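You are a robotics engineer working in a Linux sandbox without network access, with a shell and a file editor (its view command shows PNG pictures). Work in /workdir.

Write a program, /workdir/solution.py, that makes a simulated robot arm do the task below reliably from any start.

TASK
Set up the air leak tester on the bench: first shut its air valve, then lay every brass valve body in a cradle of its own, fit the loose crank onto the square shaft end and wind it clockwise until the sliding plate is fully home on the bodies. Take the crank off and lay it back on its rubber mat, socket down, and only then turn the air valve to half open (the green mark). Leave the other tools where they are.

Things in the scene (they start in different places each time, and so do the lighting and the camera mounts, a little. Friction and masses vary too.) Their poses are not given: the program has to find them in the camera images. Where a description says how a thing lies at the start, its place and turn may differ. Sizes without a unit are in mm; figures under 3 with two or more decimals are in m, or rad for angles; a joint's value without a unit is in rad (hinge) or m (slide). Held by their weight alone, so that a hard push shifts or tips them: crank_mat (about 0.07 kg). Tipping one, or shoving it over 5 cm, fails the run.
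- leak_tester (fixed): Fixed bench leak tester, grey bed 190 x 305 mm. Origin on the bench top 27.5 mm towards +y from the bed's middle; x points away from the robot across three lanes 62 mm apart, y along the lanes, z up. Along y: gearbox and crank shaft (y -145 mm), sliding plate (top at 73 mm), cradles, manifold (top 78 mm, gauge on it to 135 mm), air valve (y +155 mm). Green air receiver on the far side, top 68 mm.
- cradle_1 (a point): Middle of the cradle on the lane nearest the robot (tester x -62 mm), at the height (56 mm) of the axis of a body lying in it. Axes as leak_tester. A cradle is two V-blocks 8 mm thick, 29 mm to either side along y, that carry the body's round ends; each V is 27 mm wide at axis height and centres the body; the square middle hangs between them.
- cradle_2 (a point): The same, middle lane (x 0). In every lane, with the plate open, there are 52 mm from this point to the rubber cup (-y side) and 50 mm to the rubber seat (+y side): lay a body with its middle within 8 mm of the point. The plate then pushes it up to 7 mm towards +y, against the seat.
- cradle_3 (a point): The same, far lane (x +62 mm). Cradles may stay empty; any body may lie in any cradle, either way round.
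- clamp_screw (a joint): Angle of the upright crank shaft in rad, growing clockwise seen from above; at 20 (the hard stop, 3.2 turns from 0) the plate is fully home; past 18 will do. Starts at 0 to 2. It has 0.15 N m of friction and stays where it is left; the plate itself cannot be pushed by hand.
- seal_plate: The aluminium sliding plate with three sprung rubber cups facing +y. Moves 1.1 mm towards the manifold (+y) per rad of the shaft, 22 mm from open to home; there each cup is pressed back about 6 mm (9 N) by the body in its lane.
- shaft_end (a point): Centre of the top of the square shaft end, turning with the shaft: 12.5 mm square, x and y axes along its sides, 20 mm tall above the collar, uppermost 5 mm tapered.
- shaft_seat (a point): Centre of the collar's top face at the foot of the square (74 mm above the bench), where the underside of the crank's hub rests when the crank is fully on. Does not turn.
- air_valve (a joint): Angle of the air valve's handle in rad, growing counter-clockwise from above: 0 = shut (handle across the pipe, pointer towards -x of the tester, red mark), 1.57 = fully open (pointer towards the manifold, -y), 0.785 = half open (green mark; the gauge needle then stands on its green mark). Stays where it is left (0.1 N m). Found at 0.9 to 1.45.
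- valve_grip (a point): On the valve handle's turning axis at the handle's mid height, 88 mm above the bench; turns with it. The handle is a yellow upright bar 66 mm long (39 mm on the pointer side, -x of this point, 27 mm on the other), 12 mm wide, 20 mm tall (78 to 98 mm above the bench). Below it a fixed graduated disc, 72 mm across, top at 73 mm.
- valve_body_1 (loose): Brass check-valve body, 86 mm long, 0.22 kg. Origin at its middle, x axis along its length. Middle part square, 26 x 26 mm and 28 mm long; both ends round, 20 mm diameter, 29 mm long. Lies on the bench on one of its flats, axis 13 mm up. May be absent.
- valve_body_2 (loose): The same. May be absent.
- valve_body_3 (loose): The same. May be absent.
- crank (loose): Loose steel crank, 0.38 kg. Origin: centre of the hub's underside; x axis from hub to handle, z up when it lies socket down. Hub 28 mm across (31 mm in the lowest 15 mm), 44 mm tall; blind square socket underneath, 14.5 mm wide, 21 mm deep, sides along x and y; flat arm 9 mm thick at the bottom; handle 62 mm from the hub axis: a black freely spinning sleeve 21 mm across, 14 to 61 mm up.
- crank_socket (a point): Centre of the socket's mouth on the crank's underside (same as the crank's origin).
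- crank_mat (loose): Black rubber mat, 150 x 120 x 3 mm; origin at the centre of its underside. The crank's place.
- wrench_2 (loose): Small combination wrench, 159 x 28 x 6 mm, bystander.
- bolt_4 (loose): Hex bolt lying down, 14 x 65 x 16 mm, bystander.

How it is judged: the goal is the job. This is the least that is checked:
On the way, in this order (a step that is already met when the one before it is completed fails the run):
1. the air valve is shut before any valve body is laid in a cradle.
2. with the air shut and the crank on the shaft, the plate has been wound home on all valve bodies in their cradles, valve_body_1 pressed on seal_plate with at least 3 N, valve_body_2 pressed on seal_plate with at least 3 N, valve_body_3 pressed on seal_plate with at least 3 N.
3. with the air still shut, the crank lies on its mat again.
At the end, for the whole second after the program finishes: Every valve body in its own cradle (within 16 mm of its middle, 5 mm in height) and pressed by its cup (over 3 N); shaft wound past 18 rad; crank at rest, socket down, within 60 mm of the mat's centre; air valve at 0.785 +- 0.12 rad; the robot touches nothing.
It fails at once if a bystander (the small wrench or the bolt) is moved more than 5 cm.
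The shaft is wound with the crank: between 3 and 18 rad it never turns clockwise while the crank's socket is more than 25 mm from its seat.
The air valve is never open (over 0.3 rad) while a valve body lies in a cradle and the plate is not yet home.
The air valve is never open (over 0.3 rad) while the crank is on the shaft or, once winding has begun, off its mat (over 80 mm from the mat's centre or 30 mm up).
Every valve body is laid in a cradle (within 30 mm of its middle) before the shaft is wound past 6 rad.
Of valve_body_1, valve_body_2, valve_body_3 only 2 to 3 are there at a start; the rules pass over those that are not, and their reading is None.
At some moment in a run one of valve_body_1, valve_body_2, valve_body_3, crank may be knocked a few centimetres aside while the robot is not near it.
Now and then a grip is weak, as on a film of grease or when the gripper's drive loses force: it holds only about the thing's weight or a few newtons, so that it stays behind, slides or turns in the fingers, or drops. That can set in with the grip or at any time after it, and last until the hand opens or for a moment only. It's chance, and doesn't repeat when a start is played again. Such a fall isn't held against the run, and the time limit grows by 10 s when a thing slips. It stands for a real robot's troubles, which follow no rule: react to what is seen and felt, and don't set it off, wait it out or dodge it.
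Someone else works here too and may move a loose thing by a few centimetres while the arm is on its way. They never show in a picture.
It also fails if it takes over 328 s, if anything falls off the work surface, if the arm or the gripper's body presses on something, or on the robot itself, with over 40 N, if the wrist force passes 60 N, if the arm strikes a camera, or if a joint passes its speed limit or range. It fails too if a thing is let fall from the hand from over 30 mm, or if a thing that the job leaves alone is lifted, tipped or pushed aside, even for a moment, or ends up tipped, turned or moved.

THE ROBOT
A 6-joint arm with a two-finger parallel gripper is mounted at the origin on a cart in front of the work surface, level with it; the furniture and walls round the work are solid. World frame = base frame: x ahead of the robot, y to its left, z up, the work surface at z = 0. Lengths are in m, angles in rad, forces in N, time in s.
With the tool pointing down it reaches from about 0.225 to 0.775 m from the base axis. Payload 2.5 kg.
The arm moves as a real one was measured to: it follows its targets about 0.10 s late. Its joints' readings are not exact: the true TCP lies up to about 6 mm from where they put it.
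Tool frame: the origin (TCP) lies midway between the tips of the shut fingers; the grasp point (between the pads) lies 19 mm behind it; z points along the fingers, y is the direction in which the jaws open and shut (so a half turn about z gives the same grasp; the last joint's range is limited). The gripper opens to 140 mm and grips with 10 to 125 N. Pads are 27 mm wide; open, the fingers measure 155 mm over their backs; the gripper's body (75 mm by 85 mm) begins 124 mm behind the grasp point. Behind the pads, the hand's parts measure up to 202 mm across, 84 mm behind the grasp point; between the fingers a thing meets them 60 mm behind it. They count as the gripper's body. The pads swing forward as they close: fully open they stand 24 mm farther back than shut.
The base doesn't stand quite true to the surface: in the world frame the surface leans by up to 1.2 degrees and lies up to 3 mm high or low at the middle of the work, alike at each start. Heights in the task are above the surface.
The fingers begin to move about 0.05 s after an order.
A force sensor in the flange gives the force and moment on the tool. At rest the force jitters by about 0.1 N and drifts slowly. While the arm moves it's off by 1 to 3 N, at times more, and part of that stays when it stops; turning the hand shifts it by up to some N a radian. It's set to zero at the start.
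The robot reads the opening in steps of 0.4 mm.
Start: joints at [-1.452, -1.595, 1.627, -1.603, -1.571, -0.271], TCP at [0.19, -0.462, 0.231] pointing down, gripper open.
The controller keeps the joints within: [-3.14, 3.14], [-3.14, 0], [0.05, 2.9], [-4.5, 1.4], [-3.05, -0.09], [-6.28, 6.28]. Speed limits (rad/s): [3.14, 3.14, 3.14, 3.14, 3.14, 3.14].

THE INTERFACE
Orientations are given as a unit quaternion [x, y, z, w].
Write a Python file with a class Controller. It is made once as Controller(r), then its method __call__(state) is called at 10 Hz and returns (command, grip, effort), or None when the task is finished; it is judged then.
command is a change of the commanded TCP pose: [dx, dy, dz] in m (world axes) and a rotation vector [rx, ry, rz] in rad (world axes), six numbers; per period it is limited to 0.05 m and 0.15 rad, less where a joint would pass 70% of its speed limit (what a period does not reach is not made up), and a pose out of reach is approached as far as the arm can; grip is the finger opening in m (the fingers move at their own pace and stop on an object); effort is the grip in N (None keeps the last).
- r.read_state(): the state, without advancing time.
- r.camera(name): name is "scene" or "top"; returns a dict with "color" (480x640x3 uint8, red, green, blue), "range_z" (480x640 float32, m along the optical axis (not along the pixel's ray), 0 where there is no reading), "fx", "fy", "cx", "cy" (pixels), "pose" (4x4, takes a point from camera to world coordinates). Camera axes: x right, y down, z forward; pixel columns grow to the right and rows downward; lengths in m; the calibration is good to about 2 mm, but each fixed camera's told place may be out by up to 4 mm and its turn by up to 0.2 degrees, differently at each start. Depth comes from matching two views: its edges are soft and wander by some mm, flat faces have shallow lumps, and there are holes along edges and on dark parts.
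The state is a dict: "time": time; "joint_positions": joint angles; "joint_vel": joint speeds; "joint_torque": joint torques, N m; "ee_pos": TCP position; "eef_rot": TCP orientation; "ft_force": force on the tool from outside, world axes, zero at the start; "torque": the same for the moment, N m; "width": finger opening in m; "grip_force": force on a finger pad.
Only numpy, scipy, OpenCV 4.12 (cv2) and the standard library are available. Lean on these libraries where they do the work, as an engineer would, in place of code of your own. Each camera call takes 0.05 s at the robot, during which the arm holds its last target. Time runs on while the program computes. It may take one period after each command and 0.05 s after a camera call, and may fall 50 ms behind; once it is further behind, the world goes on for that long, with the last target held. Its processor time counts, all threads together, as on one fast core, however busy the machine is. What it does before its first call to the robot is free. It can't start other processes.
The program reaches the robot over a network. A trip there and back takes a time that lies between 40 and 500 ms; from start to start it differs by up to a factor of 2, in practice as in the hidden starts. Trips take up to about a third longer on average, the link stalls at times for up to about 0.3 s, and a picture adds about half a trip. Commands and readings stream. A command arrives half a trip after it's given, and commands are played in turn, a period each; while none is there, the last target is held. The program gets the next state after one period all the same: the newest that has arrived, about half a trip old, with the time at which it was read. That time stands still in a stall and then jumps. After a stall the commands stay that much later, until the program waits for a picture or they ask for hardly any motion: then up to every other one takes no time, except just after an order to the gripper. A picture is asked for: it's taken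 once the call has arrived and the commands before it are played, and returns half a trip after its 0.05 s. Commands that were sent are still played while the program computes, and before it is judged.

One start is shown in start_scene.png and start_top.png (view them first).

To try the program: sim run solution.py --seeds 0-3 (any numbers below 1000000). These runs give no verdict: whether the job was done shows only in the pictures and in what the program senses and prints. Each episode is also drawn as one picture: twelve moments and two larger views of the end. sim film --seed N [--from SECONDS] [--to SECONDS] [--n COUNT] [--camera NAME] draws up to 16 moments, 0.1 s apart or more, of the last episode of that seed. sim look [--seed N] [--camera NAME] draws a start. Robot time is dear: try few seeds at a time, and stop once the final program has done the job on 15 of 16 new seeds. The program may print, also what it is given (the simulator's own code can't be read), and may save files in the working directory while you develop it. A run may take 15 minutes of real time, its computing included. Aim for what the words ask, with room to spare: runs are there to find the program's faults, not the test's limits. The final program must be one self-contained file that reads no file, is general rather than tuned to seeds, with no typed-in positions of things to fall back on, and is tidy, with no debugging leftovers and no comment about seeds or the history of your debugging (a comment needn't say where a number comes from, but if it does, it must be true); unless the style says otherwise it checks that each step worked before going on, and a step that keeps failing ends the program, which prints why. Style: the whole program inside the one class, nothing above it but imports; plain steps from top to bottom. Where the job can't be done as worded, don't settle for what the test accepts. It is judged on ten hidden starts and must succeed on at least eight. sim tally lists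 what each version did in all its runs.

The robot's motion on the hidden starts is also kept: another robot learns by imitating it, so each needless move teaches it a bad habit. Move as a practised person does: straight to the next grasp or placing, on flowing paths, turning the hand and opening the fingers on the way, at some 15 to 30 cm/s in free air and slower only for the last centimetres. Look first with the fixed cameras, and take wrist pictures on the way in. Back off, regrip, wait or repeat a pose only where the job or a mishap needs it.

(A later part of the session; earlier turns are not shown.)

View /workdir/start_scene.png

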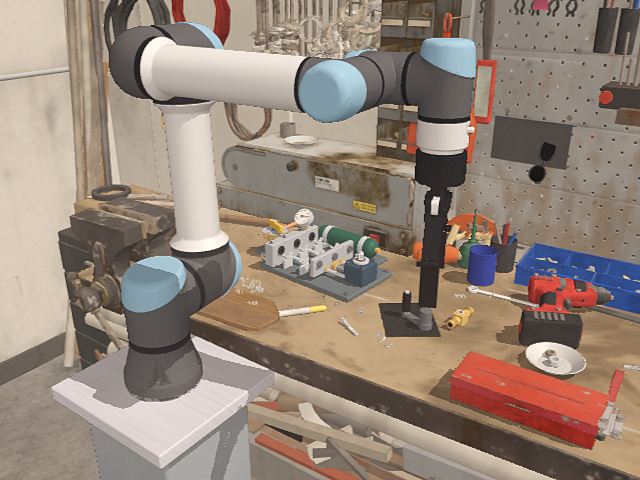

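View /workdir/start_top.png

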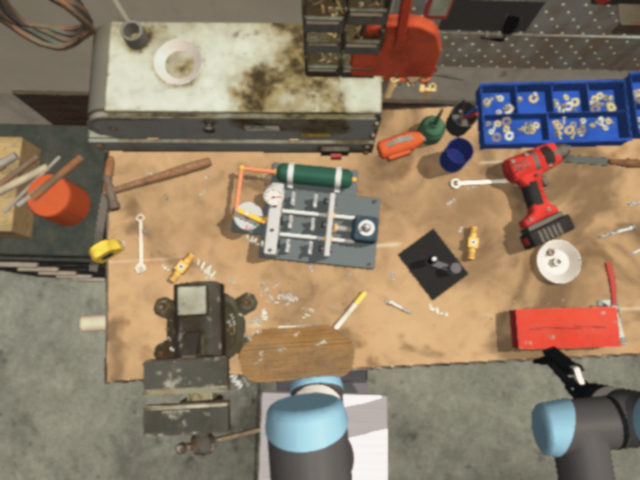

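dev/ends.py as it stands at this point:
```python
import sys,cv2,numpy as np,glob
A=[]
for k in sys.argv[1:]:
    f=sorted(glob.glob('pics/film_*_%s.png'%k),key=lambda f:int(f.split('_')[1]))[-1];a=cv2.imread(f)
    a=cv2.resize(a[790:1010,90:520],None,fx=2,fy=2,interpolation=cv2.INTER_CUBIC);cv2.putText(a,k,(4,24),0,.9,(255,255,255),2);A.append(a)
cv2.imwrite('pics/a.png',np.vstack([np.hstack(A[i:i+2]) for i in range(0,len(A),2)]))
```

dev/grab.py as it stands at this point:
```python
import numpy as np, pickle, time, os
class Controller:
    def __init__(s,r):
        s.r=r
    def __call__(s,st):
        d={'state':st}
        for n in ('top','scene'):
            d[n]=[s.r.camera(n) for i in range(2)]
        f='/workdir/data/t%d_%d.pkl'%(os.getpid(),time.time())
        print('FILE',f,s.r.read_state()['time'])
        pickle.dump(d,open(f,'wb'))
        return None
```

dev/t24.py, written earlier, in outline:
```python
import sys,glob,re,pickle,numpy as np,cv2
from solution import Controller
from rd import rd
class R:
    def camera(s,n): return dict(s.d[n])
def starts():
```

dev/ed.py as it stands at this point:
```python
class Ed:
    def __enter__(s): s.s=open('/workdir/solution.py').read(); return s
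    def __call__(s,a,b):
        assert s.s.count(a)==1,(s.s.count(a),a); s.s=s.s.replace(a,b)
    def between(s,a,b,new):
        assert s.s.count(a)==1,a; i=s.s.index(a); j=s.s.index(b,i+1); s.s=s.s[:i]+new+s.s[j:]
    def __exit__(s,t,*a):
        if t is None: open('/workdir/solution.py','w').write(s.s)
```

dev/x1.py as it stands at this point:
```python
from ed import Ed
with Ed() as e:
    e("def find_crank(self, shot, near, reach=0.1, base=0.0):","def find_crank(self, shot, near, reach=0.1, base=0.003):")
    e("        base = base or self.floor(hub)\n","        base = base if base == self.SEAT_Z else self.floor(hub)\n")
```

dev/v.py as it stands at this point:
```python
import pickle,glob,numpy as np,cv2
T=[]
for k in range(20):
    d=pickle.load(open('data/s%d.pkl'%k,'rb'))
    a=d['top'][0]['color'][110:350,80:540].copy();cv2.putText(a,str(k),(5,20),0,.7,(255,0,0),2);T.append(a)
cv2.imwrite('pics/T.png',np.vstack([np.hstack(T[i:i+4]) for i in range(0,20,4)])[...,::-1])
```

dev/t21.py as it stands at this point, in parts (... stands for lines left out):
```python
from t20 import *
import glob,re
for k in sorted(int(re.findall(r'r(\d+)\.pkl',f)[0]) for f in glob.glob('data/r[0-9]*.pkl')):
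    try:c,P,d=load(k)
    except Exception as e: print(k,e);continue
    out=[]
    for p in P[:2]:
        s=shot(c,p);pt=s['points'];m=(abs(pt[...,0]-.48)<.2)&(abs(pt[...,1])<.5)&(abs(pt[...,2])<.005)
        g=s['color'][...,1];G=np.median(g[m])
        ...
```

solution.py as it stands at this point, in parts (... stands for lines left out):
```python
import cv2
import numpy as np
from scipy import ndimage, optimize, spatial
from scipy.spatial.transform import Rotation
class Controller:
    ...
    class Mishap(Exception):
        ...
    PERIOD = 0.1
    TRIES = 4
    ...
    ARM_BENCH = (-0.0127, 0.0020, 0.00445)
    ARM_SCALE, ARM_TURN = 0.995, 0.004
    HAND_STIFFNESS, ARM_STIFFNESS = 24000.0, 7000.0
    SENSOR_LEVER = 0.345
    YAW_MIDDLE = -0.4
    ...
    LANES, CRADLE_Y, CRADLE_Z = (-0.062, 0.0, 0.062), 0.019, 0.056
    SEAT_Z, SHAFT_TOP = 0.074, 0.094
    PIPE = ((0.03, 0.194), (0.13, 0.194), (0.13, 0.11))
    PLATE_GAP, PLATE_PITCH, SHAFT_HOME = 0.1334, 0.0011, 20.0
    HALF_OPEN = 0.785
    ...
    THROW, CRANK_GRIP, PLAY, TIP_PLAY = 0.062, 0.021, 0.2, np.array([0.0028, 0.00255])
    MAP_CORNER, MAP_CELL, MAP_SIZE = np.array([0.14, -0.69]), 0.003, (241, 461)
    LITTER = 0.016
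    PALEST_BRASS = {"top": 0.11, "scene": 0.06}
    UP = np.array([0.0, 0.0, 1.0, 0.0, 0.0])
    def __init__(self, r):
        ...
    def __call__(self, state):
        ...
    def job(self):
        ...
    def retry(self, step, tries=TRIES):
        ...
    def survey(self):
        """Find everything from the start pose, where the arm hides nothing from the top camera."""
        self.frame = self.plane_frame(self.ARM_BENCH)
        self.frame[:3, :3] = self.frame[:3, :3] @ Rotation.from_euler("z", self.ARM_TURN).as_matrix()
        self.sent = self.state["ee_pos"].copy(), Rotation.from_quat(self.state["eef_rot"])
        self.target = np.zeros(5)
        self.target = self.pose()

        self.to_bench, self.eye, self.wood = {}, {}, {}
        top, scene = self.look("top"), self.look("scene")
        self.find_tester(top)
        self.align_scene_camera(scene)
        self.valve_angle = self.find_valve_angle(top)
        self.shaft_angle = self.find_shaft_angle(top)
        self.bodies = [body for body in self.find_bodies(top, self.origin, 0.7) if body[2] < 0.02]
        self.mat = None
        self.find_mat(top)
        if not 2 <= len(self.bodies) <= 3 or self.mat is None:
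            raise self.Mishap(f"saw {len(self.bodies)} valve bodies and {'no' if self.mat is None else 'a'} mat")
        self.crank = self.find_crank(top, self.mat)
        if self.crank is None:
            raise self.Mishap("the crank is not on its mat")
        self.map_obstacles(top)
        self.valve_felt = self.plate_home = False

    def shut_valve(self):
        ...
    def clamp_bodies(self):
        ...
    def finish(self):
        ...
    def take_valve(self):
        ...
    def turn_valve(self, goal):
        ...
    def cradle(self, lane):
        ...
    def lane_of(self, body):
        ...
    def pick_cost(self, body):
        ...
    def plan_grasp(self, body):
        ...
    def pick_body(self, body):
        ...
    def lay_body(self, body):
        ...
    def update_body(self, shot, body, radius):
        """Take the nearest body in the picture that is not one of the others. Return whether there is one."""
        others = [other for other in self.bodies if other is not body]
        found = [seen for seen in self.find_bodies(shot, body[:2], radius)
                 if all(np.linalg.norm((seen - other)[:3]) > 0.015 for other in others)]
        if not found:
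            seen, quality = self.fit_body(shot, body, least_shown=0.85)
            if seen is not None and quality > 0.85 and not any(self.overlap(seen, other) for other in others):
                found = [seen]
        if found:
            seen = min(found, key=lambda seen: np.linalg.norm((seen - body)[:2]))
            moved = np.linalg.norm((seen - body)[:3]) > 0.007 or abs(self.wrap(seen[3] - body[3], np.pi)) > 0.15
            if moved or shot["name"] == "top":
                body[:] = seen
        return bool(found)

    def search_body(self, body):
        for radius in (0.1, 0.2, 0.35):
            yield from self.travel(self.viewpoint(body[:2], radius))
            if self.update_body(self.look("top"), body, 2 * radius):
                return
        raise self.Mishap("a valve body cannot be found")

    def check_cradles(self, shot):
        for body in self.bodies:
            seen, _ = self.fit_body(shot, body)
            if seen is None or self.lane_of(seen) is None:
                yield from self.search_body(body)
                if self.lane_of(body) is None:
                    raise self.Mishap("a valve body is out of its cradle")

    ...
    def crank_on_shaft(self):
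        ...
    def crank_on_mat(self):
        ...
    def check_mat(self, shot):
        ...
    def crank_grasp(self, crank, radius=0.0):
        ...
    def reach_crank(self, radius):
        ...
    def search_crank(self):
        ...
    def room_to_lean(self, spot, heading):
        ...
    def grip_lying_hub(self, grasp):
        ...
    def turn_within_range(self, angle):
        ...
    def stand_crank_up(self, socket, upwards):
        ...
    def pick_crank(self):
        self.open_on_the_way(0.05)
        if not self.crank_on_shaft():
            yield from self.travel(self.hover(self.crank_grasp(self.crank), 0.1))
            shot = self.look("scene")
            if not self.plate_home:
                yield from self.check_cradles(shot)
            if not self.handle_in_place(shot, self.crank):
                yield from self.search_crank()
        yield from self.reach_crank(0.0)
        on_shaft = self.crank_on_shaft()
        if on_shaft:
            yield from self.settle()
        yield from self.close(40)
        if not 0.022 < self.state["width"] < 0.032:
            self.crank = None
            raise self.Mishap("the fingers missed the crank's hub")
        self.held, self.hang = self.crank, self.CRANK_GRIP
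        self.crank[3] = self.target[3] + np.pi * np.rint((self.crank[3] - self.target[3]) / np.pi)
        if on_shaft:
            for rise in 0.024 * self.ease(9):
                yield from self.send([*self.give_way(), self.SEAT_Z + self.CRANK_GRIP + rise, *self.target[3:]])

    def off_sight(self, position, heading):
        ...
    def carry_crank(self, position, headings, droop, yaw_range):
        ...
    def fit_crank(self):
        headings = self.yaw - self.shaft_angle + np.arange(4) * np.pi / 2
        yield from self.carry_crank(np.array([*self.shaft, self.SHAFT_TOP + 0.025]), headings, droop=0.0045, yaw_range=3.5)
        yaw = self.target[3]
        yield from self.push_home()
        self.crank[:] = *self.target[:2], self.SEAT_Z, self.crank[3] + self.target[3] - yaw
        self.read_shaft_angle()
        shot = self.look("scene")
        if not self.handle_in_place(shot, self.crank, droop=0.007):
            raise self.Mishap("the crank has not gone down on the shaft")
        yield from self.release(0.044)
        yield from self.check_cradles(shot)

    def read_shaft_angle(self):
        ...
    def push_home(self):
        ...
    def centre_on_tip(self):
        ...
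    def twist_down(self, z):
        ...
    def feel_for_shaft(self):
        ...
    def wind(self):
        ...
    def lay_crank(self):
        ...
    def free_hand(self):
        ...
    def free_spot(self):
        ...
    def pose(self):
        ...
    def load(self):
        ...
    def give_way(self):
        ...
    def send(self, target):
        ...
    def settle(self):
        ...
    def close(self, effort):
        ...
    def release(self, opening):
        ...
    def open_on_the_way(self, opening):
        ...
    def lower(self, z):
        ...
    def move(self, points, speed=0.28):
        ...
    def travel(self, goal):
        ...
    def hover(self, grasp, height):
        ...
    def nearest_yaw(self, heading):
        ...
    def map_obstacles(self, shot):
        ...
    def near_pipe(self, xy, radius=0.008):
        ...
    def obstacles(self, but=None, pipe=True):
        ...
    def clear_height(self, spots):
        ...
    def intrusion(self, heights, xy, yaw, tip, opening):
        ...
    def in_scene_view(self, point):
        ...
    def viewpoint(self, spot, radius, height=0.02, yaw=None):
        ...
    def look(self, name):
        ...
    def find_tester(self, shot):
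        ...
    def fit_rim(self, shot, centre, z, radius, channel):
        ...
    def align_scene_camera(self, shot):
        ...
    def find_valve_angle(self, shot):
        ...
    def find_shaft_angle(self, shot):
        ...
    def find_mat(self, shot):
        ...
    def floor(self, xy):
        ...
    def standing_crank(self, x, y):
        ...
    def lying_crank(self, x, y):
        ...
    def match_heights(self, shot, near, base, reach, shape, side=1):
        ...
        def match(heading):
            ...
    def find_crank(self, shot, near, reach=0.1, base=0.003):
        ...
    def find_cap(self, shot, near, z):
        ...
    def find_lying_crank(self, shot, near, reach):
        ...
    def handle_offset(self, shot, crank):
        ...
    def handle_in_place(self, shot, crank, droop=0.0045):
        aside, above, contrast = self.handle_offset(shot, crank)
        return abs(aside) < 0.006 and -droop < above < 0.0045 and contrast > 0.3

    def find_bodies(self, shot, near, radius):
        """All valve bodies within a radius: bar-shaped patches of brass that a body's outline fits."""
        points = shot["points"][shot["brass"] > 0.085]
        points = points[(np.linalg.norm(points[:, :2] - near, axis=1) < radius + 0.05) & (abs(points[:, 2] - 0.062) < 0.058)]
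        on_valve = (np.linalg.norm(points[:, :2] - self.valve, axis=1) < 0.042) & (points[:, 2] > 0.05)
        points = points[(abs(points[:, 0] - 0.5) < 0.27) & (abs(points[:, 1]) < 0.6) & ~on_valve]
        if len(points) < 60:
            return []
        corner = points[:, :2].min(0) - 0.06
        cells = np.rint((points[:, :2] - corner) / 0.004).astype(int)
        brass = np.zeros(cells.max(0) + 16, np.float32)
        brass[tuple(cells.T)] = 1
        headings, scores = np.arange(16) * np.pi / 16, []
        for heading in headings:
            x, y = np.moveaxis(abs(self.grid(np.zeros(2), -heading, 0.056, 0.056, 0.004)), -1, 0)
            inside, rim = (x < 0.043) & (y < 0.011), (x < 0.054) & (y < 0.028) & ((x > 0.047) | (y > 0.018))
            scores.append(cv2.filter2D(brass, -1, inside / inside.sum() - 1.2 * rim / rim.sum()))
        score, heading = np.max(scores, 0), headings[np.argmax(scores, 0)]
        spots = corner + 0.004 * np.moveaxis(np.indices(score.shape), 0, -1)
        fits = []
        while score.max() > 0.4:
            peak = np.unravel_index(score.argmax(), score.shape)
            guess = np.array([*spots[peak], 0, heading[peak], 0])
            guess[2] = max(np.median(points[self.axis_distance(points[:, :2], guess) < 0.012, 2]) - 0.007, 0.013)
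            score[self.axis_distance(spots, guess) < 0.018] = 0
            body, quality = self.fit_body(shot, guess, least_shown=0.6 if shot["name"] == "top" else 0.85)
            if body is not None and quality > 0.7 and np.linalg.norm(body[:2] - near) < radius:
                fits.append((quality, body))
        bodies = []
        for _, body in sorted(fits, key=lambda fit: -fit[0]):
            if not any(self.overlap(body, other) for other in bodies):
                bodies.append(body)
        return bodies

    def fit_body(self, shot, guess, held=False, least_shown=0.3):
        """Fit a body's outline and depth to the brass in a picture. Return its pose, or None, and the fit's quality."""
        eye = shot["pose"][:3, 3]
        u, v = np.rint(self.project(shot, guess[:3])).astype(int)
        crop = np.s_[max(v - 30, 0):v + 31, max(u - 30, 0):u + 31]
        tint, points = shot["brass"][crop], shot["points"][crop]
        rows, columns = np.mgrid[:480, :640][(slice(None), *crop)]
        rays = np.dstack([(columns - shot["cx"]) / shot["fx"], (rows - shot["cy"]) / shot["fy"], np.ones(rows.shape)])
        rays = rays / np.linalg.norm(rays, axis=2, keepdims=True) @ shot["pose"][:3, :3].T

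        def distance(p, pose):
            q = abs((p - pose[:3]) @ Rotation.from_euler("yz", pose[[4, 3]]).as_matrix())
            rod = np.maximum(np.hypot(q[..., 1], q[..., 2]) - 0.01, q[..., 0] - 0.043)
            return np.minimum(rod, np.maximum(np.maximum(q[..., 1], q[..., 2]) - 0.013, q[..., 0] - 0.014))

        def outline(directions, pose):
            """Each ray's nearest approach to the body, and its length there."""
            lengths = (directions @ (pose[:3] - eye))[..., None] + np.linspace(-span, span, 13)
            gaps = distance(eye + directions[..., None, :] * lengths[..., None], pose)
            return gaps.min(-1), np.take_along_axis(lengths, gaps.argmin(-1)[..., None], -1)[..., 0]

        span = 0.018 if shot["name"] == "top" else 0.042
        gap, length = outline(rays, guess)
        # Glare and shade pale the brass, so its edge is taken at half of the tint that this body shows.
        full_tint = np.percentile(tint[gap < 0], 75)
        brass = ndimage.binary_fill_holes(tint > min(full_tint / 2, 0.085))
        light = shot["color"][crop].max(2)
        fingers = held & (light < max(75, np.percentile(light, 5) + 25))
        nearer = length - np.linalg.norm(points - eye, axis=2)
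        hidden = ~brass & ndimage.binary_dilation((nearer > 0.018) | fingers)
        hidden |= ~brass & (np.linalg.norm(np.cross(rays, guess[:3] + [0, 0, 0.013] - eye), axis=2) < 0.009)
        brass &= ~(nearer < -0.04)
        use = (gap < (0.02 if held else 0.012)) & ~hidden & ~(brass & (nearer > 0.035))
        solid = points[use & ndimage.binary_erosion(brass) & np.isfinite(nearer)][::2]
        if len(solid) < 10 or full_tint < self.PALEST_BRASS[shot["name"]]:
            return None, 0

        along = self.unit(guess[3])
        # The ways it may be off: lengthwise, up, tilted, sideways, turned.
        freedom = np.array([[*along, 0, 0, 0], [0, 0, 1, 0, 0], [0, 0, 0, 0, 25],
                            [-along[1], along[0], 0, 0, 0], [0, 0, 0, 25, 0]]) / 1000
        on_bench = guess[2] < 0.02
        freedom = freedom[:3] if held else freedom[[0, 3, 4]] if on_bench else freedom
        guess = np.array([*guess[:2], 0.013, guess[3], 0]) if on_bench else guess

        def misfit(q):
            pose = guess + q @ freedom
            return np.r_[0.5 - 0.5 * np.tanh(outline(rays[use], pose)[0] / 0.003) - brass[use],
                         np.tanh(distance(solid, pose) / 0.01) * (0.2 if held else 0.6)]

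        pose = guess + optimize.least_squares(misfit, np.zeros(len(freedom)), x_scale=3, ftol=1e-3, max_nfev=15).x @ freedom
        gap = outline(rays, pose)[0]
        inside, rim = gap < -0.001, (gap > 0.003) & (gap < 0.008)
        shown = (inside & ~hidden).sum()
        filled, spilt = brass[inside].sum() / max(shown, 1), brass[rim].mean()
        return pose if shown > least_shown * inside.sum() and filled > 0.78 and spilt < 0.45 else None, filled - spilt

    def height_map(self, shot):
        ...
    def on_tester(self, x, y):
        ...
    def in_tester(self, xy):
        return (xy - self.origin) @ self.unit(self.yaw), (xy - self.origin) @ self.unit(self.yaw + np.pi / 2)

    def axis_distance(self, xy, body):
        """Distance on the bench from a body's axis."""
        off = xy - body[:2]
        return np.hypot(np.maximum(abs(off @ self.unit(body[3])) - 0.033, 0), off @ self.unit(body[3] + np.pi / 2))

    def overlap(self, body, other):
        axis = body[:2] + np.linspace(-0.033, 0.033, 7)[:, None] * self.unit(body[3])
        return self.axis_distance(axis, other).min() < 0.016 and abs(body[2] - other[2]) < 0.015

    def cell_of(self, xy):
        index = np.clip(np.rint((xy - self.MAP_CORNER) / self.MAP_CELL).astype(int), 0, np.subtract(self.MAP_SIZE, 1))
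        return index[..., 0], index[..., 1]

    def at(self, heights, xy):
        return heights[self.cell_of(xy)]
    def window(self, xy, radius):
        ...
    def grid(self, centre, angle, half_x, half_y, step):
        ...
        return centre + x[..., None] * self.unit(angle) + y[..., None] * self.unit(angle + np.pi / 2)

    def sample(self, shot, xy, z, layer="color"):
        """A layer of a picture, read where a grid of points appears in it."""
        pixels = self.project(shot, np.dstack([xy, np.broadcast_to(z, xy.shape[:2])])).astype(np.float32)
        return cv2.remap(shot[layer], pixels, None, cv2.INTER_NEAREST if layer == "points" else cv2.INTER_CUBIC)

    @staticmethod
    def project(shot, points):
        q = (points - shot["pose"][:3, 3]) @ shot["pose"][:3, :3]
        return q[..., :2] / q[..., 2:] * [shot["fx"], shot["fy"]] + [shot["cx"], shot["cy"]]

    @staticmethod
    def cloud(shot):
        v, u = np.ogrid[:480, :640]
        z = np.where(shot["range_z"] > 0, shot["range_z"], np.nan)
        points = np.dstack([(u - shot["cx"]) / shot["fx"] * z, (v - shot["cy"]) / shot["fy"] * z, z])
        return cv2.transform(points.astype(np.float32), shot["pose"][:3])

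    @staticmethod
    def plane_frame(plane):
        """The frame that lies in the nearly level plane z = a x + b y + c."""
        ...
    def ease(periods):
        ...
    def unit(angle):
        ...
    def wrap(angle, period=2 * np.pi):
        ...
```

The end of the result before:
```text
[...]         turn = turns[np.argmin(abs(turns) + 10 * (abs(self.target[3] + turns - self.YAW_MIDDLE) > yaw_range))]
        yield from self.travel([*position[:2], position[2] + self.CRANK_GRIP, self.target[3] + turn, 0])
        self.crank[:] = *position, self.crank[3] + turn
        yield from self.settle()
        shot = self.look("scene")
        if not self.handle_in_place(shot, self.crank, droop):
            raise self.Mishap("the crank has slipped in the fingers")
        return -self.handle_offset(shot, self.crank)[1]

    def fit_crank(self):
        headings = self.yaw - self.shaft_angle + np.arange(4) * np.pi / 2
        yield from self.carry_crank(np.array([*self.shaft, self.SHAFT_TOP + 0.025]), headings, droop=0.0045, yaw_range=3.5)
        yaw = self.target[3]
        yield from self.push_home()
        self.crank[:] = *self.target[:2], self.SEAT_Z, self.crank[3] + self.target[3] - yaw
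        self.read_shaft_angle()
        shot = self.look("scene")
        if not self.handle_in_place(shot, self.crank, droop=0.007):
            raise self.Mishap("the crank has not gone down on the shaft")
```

```bash
cd /workdir; sed -i 's/return abs(aside) < 0.006 and/return abs(aside) < max(droop, 0.006) and/' solution.py; grep -n "abs(aside) < max" solution.py; sim run solution.py --seeds 600-603
```

```text
1042:        return abs(aside) < max(droop, 0.006) and -droop < above < 0.0045 and contrast > 0.3
seed 600: ran (67.15 s, 0.68 s of it while the program computed)
  peaks (forces smoothed over 0.04 s; joint_speed as a share of its limit): {'wrist_N': 27.91, 'joint_speed': 0.38}; upsets: ['valve_body_3 knocked at 14.3 s']
  printed:
    Done: bodies clamped, crank on its mat, air half open.
seed 601: ran (81.82 s, 0.79 s of it while the program computed)
  peaks (forces smoothed over 0.04 s; joint_speed as a share of its limit): {'wrist_N': 42.4, 'joint_speed': 0.31}; upsets: ['valve_body_2 knocked at 44.2 s']
  printed:
    13.9 s: the valve body has shifted in the fingers
    Done: bodies clamped, crank on its mat, air half open.
seed 602: ran (72.35 s, 0.8 s of it while the program computed)
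  peaks (forces smoothed over 0.04 s; joint_speed as a share of its limit): {'wrist_N': 30.71, 'joint_speed': 0.35}
  printed:
    28.2 s: the crank has slipped in the fingers
    Done: bodies clamped, crank on its mat, air half open.
seed 603: ran (78.09 s, 0.62 s of it while the program computed)
  peaks (forces smoothed over 0.04 s; joint_speed as a share of its limit): {'wrist_N': 27.53, 'joint_speed': 0.43}
  printed:
    19.0 s: the thing in the fingers was lost
    Done: bodies clamped, crank on its mat, air half open.
seed 600 drawn, picture: /workdir/pics/film_124_600.png
seed 601 drawn, picture: /workdir/pics/film_124_601.png
seed 602 drawn, picture: /workdir/pics/film_124_602.png
seed 603 drawn, picture: /workdir/pics/film_124_603.png
4 run
```

```bash
cd /workdir; sim run solution.py --seeds 604-607; python3 dev/ends.py 600 601 602 603 604 605 606 607
```

View /workdir/pics/a.png

```text
seed 604: ran (59.16 s, 0.57 s of it while the program computed)
  peaks (forces smoothed over 0.04 s; joint_speed as a share of its limit): {'wrist_N': 19.76, 'joint_speed': 0.36}; upsets: ['valve_body_1 was moved 19 mm at 16.1 s', 'valve_body_1 knocked at 42.2 s']
  printed:
    Done: bodies clamped, crank on its mat, air half open.
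seed 605: ran (73.91 s, 0.76 s of it while the program computed)
  peaks (forces smoothed over 0.04 s; joint_speed as a share of its limit): {'wrist_N': 29.49, 'joint_speed': 0.36}
  printed:
    27.5 s: the thing in the fingers was lost
    34.7 s: the thing in the fingers was lost
    Done: bodies clamped, crank on its mat, air half open.
seed 606: ran (60.35 s, 0.66 s of it while the program computed)
  peaks (forces smoothed over 0.04 s; joint_speed as a share of its limit): {'wrist_N': 22.75, 'joint_speed': 0.38}; upsets: ['valve_body_2 was moved 31 mm at 3.6 s', 'valve_body_3 knocked at 58.6 s']
  printed:
    Done: bodies clamped, crank on its mat, air half open.
seed 607: ran (65.07 s, 0.59 s of it while the program computed)
  peaks (forces smoothed over 0.04 s; joint_speed as a share of its limit): {'wrist_N': 14.16, 'joint_speed': 0.38}; upsets: ['valve_body_1 was moved 21 mm at 3.5 s']
  printed:
    Done: bodies clamped, crank on its mat, air half open.
seed 604 drawn, picture: /workdir/pics/film_128_604.png
seed 605 drawn, picture: /workdir/pics/film_128_605.png
seed 606 drawn, picture: /workdir/pics/film_128_606.png
seed 607 drawn, picture: /workdir/pics/film_128_607.png
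4 run
```

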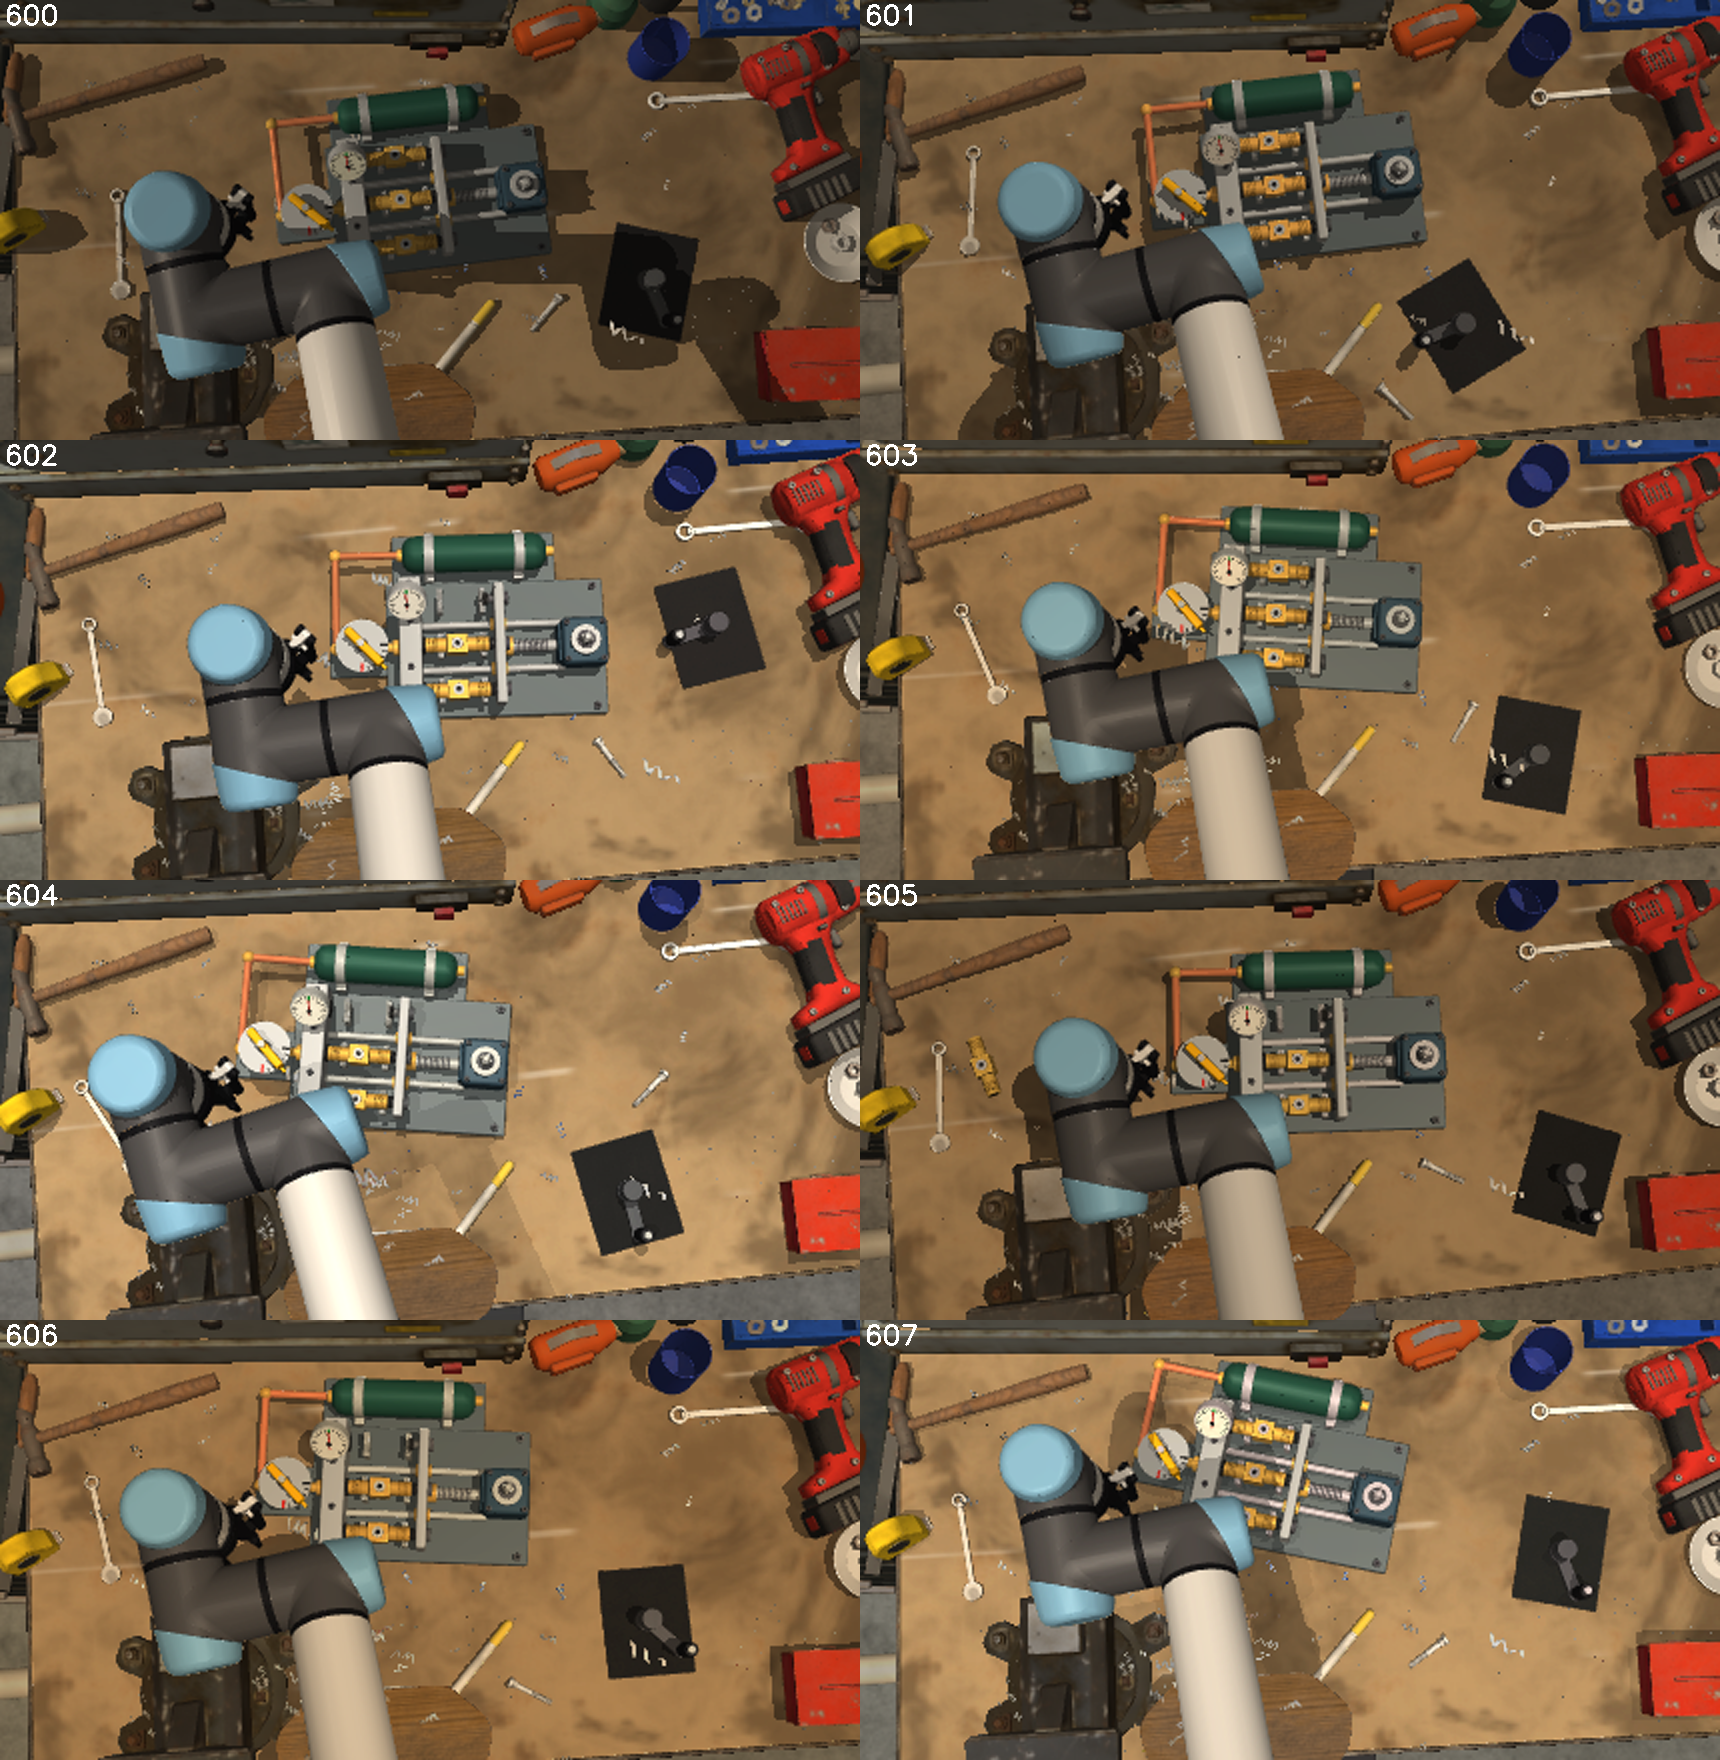

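```bash
cd /workdir; sim film --seed 605 --from 0 --to 42 --n 16 --camera top; sim run dev/grab.py --seeds 605 > out.txt; awk '/^seed/{s=$2+0} /FILE/{print "mv",$2,"/workdir/data/s"s".pkl"}' out.txt | sh; cat > dev/t34.py <<'EOF'
from t24 import *
class C(Controller):
    def fit_body(s,sh,g,held=False,**k):
        r,q=super().fit_body(sh,g,held,**k); print(g,r,q); return r,q
d=pickle.load(open('data/s605.pkl','rb'))
for i in(0,1):
    r=R();r.d={n:d[n][i] for n in('top','scene')};c=C(r);c.state=d['state'];c.survey();print(c.bodies)
s=c.look('top');w=np.s_[170:290,110:260]
cv2.imwrite('pics/a.png',cv2.resize(np.hstack([s['color'][w][...,::-1].astype(np.uint8),cv2.applyColorMap(np.clip(s['yellow'][w]/.35*255,0,255).astype(np.uint8),cv2.COLORMAP_TURBO),cv2.applyColorMap(np.clip(np.nan_to_num(s['points'][w][...,2])/.04*255,0,255).astype(np.uint8),cv2.COLORMAP_TURBO)]),None,fx=4,fy=4,interpolation=0))
EOF
python3 dev/t34.py; ls -t pics | head -3
```

View /workdir/pics/a.png

```text
picture: /workdir/pics/part_2_605.png
[ 0.53  -0.345  0.013  1.178  0.   ] [ 0.531 -0.345  0.013  1.102  0.   ] 1.0
[0.29  0.115 0.031 1.374 0.   ] None 0
[0.29  0.031 0.031 1.963 0.   ] None 0
[0.486 0.435 0.013 0.196 0.   ] [0.49  0.435 0.013 0.165 0.   ] 0.8359414437152952
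[0.554 0.435 0.013 0.196 0.   ] [0.555 0.435 0.013 0.27  0.   ] 0.8335096069099242
[ 0.294 -0.029  0.03   1.178  0.   ] None 0
[array([ 0.531, -0.345,  0.013,  1.102,  0.   ]), array([0.49 , 0.435, 0.013, 0.165, 0.   ])]
[0.29  0.119 0.031 1.374 0.   ] None 0
[ 0.53  -0.345  0.013  1.178  0.   ] [ 0.531 -0.345  0.013  1.101  0.   ] 1.0
[0.294 0.027 0.03  1.963 0.   ] None 0
[0.558 0.435 0.014 0.196 0.   ] [0.555 0.435 0.013 0.267 0.   ] 0.8346981303748056
[0.506 0.435 0.014 0.    0.   ] [ 0.515  0.433  0.013 -0.087  0.   ] 0.5776408450704225
[ 0.294 -0.025  0.03   1.178  0.   ] None 0
[array([ 0.531, -0.345,  0.013,  1.101,  0.   ]), array([0.555, 0.435, 0.013, 0.267, 0.   ])]
a.png
part_2_605.png
film_128_607.png
```

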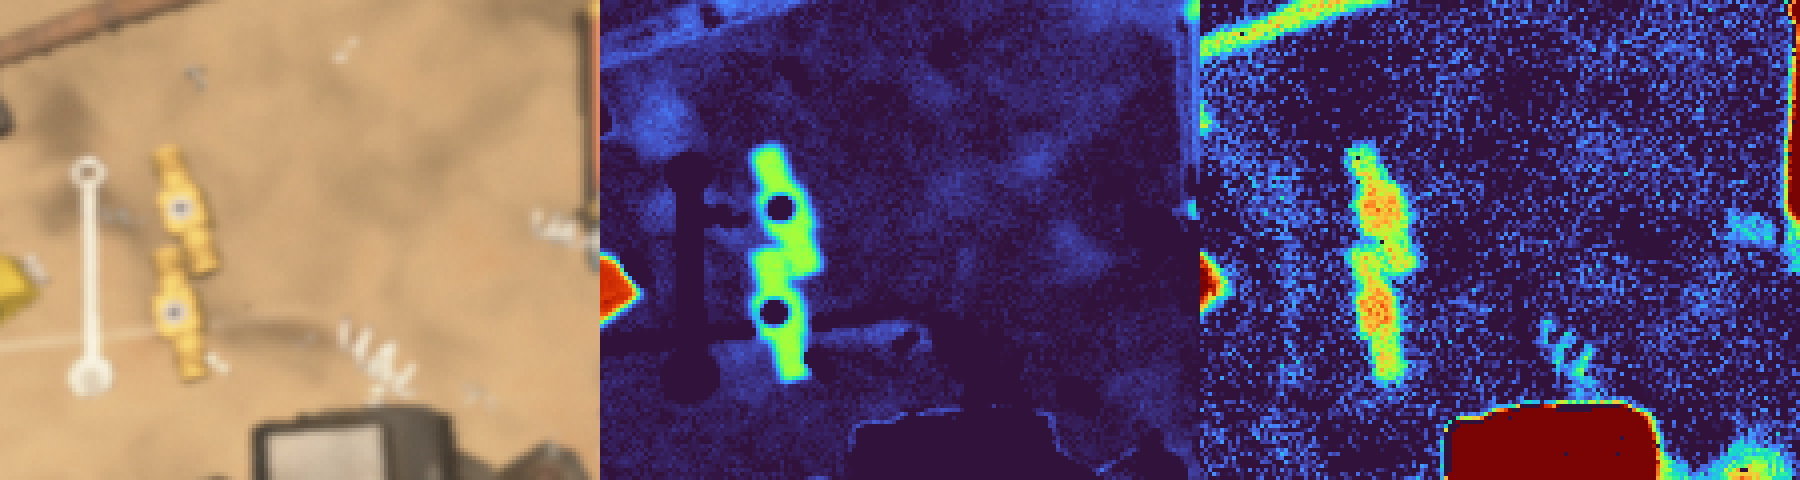

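```bash
cd /workdir; cp solution.py dev/old_sol.py; cd dev; cat > x1.py <<'EOF'
from ed import Ed
with Ed() as e:
    e.between("        headings, scores = np.arange(16)","    def fit_body(self",'''        spots = corner + 0.004 * np.moveaxis(np.indices(brass.shape), 0, -1)
        headings, bars = np.arange(16) * np.pi / 16, []
        for heading in headings:
            x, y = np.moveaxis(abs(self.grid(np.zeros(2), -heading, 0.056, 0.056, 0.004)), -1, 0)
            inside, rim = (x < 0.043) & (y < 0.011), (x < 0.054) & (y < 0.028) & ((x > 0.047) | (y > 0.018))
            bars.append(inside / inside.sum() - rim / rim.sum())
        scores, tried, bodies = np.array([cv2.filter2D(brass, -1, bar) for bar in bars]), np.zeros(brass.shape, bool), []
        while (scores * ~tried).max() > 0.4:
            k, i, j = np.unravel_index((scores * ~tried).argmax(), scores.shape)
            guess = np.array([*spots[i, j], 0, headings[k], 0])
            guess[2] = max(np.median(points[self.axis_distance(points[:, :2], guess) < 0.012, 2]) - 0.007, 0.013)
            body, quality = self.fit_body(shot, guess, least_shown=0.6 if shot["name"] == "top" else 0.85)
            tried |= self.axis_distance(spots, guess) < 0.008 if quality < 0.4 else np.linalg.norm(spots - guess[:2], axis=2) < 0.012
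            if body is not None and quality > 0.7 and self.apart(body, bodies, 0.022):
                # Rub it out, so that a body that touches it stands out too.
                bodies.append(body)
                brass[self.axis_distance(spots, body) < 0.013] = 0
                scores = np.array([cv2.filter2D(brass, -1, bar) for bar in bars])
        return [body for body in bodies if np.linalg.norm(body[:2] - near) < radius]

''')
    e.between("    def overlap(self","    def cell_of(self",'''    @staticmethod
    def apart(body, others, distance):
        return all(np.linalg.norm((body - other)[:3]) > distance for other in others)

''')
    e('''        found = [seen for seen in self.find_bodies(shot, body[:2], radius)
                 if all(np.linalg.norm((seen - other)[:3]) > 0.015 for other in others)]
''','''        found = [seen for seen in self.find_bodies(shot, body[:2], radius) if self.apart(seen, others, 0.015)]
''')
    e("not any(self.overlap(seen, other) for other in others)","self.apart(seen, others, 0.022)")
    e('''                yield from self.check_cradles(shot)
            if not self.handle''','''                yield from self.check_cradles(shot)
                self.check_bench()
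            if not self.handle''')
    e('''    def check_cradles(self''','''    def bodies_on_bench(self, shot):
        return [body for body in self.find_bodies(shot, self.origin, 0.7) if body[2] < 0.02]

    def check_bench(self):
        """With a cradle still empty, make sure that no body has been overlooked."""
        if len(self.bodies) < 3 and (left := self.bodies_on_bench(self.look("top"))):
            self.bodies.append(left[0])
            raise self.Mishap("another valve body lies on the bench")

    def check_cradles(self''')
    e("self.bodies = [body for body in self.find_bodies(top, self.origin, 0.7) if body[2] < 0.02]","self.bodies = self.bodies_on_bench(top)")
EOF
python3 x1.py; cd ..; python3 dev/t34.py; cat > dev/t35.py <<'EOF'
from t24 import *
import old_sol,time
rng=np.random.default_rng(0)
res=[];A=[]
for k in (301,304,317,321,302,315):
    d=pickle.load(open('data/s%d.pkl'%k,'rb'));r=R();r.d={n:d[n][0] for n in('top','scene')};c=Controller(r);c.state=d['state'];c.survey()
    o=old_sol.Controller(r);o.state=d['state'];o.survey()
    T=c.look('top');b=max(c.bodies,key=lambda b:b[1]);raw=d['top'][0];u=c.project(T,b[:3]);n=0
    m=(c.axis_distance(np.nan_to_num(T['points'][...,:2]),b)<.022)&((T['yellow']>.04)|(np.hypot(*(np.indices((480,640))[::-1]-u[:,None,None]))<5))
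    while n<15:
        a=rng.uniform(0,np.pi);p=b[:2]+rng.uniform(.03,.09)*c.unit(rng.uniform(0,6.3));nb=np.r_[p,.013,b[3]+a,0]
        gap=c.axis_distance(p+np.linspace(-.033,.033,15)[:,None]*c.unit(nb[3]),b).min()
        if not (.018<gap<.026) or np.linalg.norm(p-b[:2])<.027 or c.at(c.ground,c.grid(p,nb[3],.045,.015,.005)).max()>.02:continue
        n+=1;M=cv2.getRotationMatrix2D(tuple(map(float,u)),np.degrees(a),1);M[:,2]+=c.project(T,nb[:3])-u
        W=lambda x:cv2.warpAffine(x,M,(640,480),flags=cv2.INTER_NEAREST);mm=W(m.astype(np.uint8))>0
        x=dict(raw);x['color']=np.where(mm[...,None],W(raw['color']),raw['color']);x['range_z']=np.where(mm,raw['range_z']-(W(np.nan_to_num(T['points'][...,2]).astype(np.float32))-np.nan_to_num(T['points'][...,2])),raw['range_z']).astype(np.float32)
        r.d['top']=x;out=[]
        for cc in(o,c):
            t=time.process_time();f=cc.find_bodies(cc.look('top'),b[:2],.15);t=time.process_time()-t
            e=[min([np.linalg.norm((y-z)[:2]) for y in f]+[1]) for z in(b,nb)];out+= [len(f),round(max(e)*1000)]
        res.append(out+[round(np.linalg.norm(p-b[:2])*1000),round(t*1000)])
res=np.array(res);print('old ok',((res[:,0]==2)&(res[:,1]<8)).mean(),'new ok',(ok:=(res[:,2]==2)&(res[:,3]<8)).mean(),'ms',res[:,5].max());print(res[~ok])
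EOF
python3 dev/t35.py
```

```text
[0.29  0.115 0.031 1.374 0.   ] None 0
[ 0.53  -0.345  0.013  1.178  0.   ] [ 0.531 -0.345  0.013  1.102  0.   ] 1.0
[0.29  0.031 0.031 1.963 0.   ] None 0
[0.486 0.435 0.013 0.196 0.   ] [0.49  0.435 0.013 0.165 0.   ] 0.8359414437152952
[0.558 0.435 0.013 0.393 0.   ] [0.555 0.434 0.013 0.291 0.   ] 0.8530612244897959
[ 0.294 -0.029  0.03   1.178  0.   ] None 0
[0.302 0.023 0.031 1.571 0.   ] None 0
[0.278 0.075 0.031 1.374 0.   ] None 0
[0.294 0.043 0.031 1.963 0.   ] None 0
[0.286 0.139 0.031 1.571 0.   ] None 0
[0.294 0.155 0.03  1.571 0.   ] None 0
[ 0.294 -0.001  0.031  1.767  0.   ] None 0
[0.302 0.127 0.03  0.982 0.   ] None 0
[ 0.282 -0.037  0.03   0.982  0.   ] None 0
[array([ 0.531, -0.345,  0.013,  1.102,  0.   ]), array([0.49 , 0.435, 0.013, 0.165, 0.   ]), array([0.555, 0.434, 0.013, 0.291, 0.   ])]
[0.29  0.119 0.031 1.374 0.   ] None 0
[ 0.53  -0.345  0.013  1.178  0.   ] [ 0.531 -0.345  0.013  1.101  0.   ] 1.0
[0.294 0.027 0.03  1.963 0.   ] None 0
[0.506 0.435 0.014 0.    0.   ] [ 0.515  0.433  0.013 -0.087  0.   ] 0.5776408450704225
[0.558 0.435 0.014 0.196 0.   ] [0.555 0.435 0.013 0.267 0.   ] 0.8346981303748056
[0.486 0.435 0.013 0.196 0.   ] [0.49  0.436 0.013 0.168 0.   ] 0.8364309141367421
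[ 0.298 -0.013  0.03   1.374  0.   ] None 0
[0.282 0.075 0.031 1.374 0.   ] None 0
[0.29  0.015 0.03  1.963 0.   ] None 0
[0.29  0.059 0.03  1.767 0.   ] None 0
[0.286 0.143 0.031 1.571 0.   ] None 0
[0.294 0.159 0.03  1.571 0.   ] None 0
[0.298 0.115 0.031 1.374 0.   ] None 0
[0.274 0.083 0.031 1.178 0.   ] None 0
[ 0.282 -0.045  0.03   0.982  0.   ] None 0
[0.31  0.027 0.03  1.374 0.   ] None 0
[array([ 0.531, -0.345,  0.013,  1.101,  0.   ]), array([0.555, 0.435, 0.013, 0.267, 0.   ]), array([0.49 , 0.436, 0.013, 0.168, 0.   ])]
old ok 0.6333333333333333 new ok 0.9222222222222223 ms 788
[[   0 1000    0 1000   30  652]
 [   0 1000    0 1000   35  664]
 [   0 1000    0 1000   41  756]
 [   0 1000    1   41   42  788]
 [   1   30    1   30   32  471]
 [   0 1000    0 1000   33  568]
 [   0 1000    0 1000   33  514]]
```

```bash
cd /workdir/dev; cat > x1.py <<'EOF'
from ed import Ed
with Ed() as e:
    e('''            tried |= self.axis_distance(spots, guess) < 0.008 if quality < 0.4 else np.linalg.norm(spots - guess[:2], axis=2) < 0.012
''','''            tried |= np.linalg.norm(spots - guess[:2], axis=2) < (0.012 if quality > 0.4 else 0.03)
''')
EOF
python3 x1.py; cd ..; python3 dev/t35.py | head -1; cat > dev/t36.py <<'EOF'
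from t24 import *
import old_sol,t20,time
T=[]
for k,d,st in starts():
    r=R();r.d=d;o=old_sol.Controller(r);o.state=st;o.survey();c=Controller(r);c.state=st;t=time.process_time();c.survey();T.append(time.process_time()-t)
    if len(c.bodies)!=len(o.bodies):print('DIFF',k)
print('survey',max(T));n=0;T=[];Q=[]
class C(Controller):
    def fit_body(s,sh,g,**k):
        r,q=super().fit_body(sh,g,**k)
        if r is not None and .55<q<.8 and sh['name']=='top' and r[2]<.02: Q.append((round(q,2),r[:2].round(2)))
        return r,q
for k in sorted(int(re.findall(r'r(\d+)\.pkl',f)[0]) for f in glob.glob('data/r[0-9]*.pkl')):
    if k==13:continue
    t20.Controller=old_sol.Controller;o,P,d=t20.load(k);t20.Controller=C;c,P,d=t20.load(k)
    for p in P[2:]:
        if p[1]=='top': a=(c.origin,.7)
        elif 'pick_body' in p[0] or 'free' in p[0]: a=(p[4][:2],.1)
        else: continue
        x=o.find_bodies(t20.shot(o,p),*a);s=t20.shot(c,p);t=time.process_time();y=c.find_bodies(s,*a);T.append(time.process_time()-t);n+=1
        if len(x)!=len(y):print(k,p[0],p[1],[b[:3] for b in x],[b[:3] for b in y])
print(n,np.median(T),max(T),Q)
EOF
python3 dev/t36.py | sed 's/array//g'
```

```text
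old ok 0.6333333333333333 new ok 0.9222222222222223 ms 811
survey 1.575596750999999
3 travel/move top [([0.561, 0.107, 0.054])] [([0.561, 0.107, 0.054]), ([0.498, 0.104, 0.055])]
22 travel/move top [([0.564, 0.121, 0.054])] [([0.564, 0.121, 0.054]), ([0.502, 0.116, 0.056])]
312 travel/move top [([ 0.571, -0.017,  0.054]), ([ 0.632, -0.03 ,  0.051])] [([ 0.571, -0.017,  0.054]), ([ 0.632, -0.03 ,  0.051]), ([0.287, 0.139, 0.029])]
145 0.29185455700002194 1.2845905819999928 []
```

```bash
cd /workdir; sed -i 's/points = points\[(abs(points\[:, 0\] - 0.5) < 0.27)/points = points[(abs(points[:, 0] - 0.545) < 0.225)/' solution.py; python3 dev/t36.py | sed 's/array//g'; sim run solution.py --seeds 605; python3 dev/ends.py 605 601
```

View /workdir/pics/a.png

```text
survey 1.5303478060000089
3 travel/move top [([0.561, 0.107, 0.054])] [([0.561, 0.107, 0.054]), ([0.498, 0.104, 0.054])]
22 travel/move top [([0.564, 0.121, 0.054])] [([0.564, 0.12 , 0.054]), ([0.502, 0.116, 0.057])]
102 travel/move top [([0.587, 0.173, 0.054]), ([0.648, 0.169, 0.054])] [([0.648, 0.169, 0.054]), ([0.587, 0.174, 0.054]), ([0.525, 0.177, 0.049])]
145 0.19720057099999622 0.5565936100000215 []
seed 605: ran (68.98 s, 0.61 s of it while the program computed)
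  peaks (forces smoothed over 0.04 s; joint_speed as a share of its limit): {'wrist_N': 29.51, 'joint_speed': 0.36}
  printed:
    Done: bodies clamped, crank on its mat, air half open.
seed 605 drawn, picture: /workdir/pics/film_130_605.png
1 run
```

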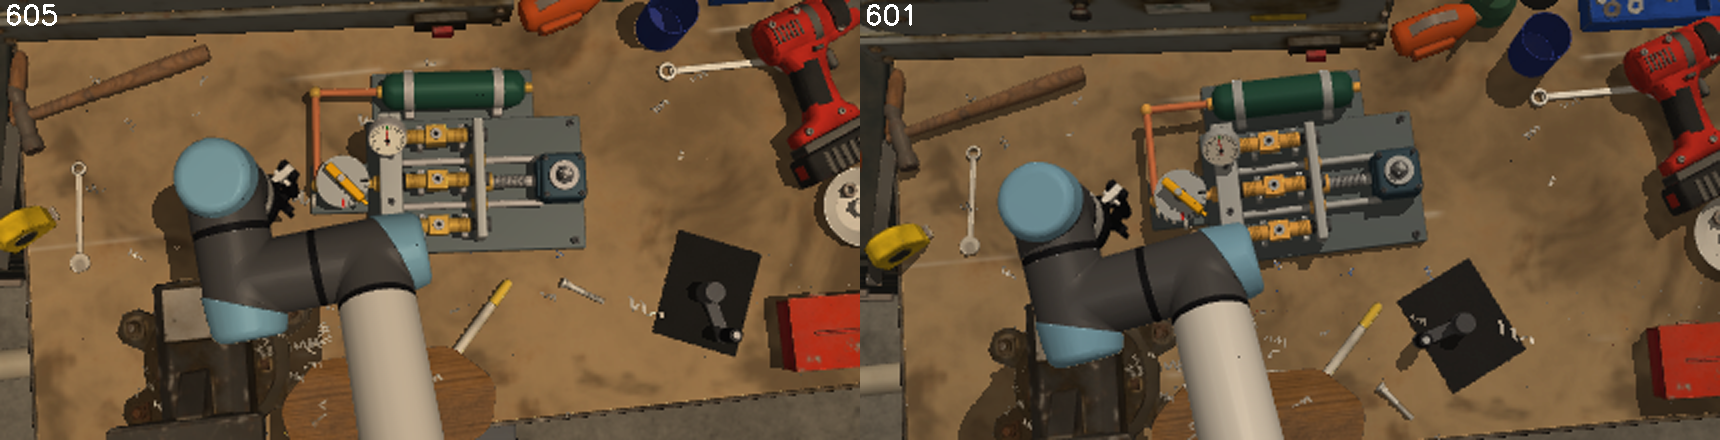

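```bash
cd /workdir/dev; cat > x1.py <<'EOF'
from ed import Ed
with Ed() as e:
    e("resting = 0.024 if thing is self.crank else 0.008","above, resting = (0.054, 0.024) if thing is self.crank else (0.046, 0.008)")
    e("[*spot, resting + 0.03, self.target[3], 0]","[*spot, above, self.target[3], 0]")
EOF
python3 x1.py; cd ..; awk 'length>126{print FNR": "$0}' solution.py; grep -n "#" solution.py | grep -v -- "-----"; sim run solution.py --seeds 700-703
```

```text
22:    # Calibration of the arm, measured by touch: the bench top as the arm reads it (z = a x + b y + c),
23:    # the scale and turn of its readings about the base, and how the hand gives under a side force.
30:    # The tester, in its own frame.
37:    # The crank: its throw, the height it is gripped at, how far its socket turns freely on the square,
38:    # and how far it slides freely on the shaft's round tip, along and across the pads.
223:                    # Litter beside the body is felt for, not worth a slide.
274:        # Look how it sits in the fingers before it goes down between the cup and the seat; in doubt, go by feel.
401:            # There is no room to lean as it lies, so first lay it on the mat, turned to where there is.
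560:        # Slow down where the stop is expected; if it is not there, it is a quarter turn further on.
579:            # The hand turns on the free sleeve so as to end astride the arm, ready to slide to the hub.
770:        # Small steel parts hardly show in the depth picture, but they do by their colour.
882:            # What lies in the arm's shadow looks bluer.
1007:        # By their heights alone the two ends are easily mistaken for each other.
1079:                # Rub it out, so that a body that touches it stands out too.
1108:        # Glare and shade pale the brass, so its edge is taken at half of the tint that this body shows.
1123:        # The ways it may be off: lengthwise, up, tilted, sideways, turned.
seed 700: ran (89.97 s, 1.62 s of it while the program computed)
  peaks (forces smoothed over 0.04 s; joint_speed as a share of its limit): {'wrist_N': 29.67, 'joint_speed': 0.36}; upsets: ['valve_body_1 was moved 31 mm at 3.5 s', 'crank knocked at 56.4 s']
  printed:
    58.2 s: the crank does not lie on its mat
    64.3 s: the thing in the fingers was lost
    Done: bodies clamped, crank on its mat, air half open.
seed 701: ran (59.73 s, 0.69 s of it while the program computed)
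  peaks (forces smoothed over 0.04 s; joint_speed as a share of its limit): {'wrist_N': 22.62, 'joint_speed': 0.39}; upsets: ['valve_body_2 was moved 23 mm at 3.6 s', 'crank knocked at 52.2 s']
  printed:
    Done: bodies clamped, crank on its mat, air half open.
seed 702: ran (77.48 s, 0.77 s of it while the program computed)
  peaks (forces smoothed over 0.04 s; joint_speed as a share of its limit): {'wrist_N': 15.38, 'joint_speed': 0.38}; upsets: ['crank knocked at 58.8 s']
  printed:
    60.8 s: the crank does not lie on its mat
    Done: bodies clamped, crank on its mat, air half open.
seed 703: ran (68.16 s, 1.22 s of it while the program computed)
  peaks (forces smoothed over 0.04 s; joint_speed as a share of its limit): {'wrist_N': 24.73, 'joint_speed': 0.35}
  printed:
    Done: bodies clamped, crank on its mat, air half open.
seed 700 drawn, picture: /workdir/pics/film_134_700.png
seed 701 drawn, picture: /workdir/pics/film_134_701.png
seed 702 drawn, picture: /workdir/pics/film_134_702.png
seed 703 drawn, picture: /workdir/pics/film_134_703.png
4 run
```

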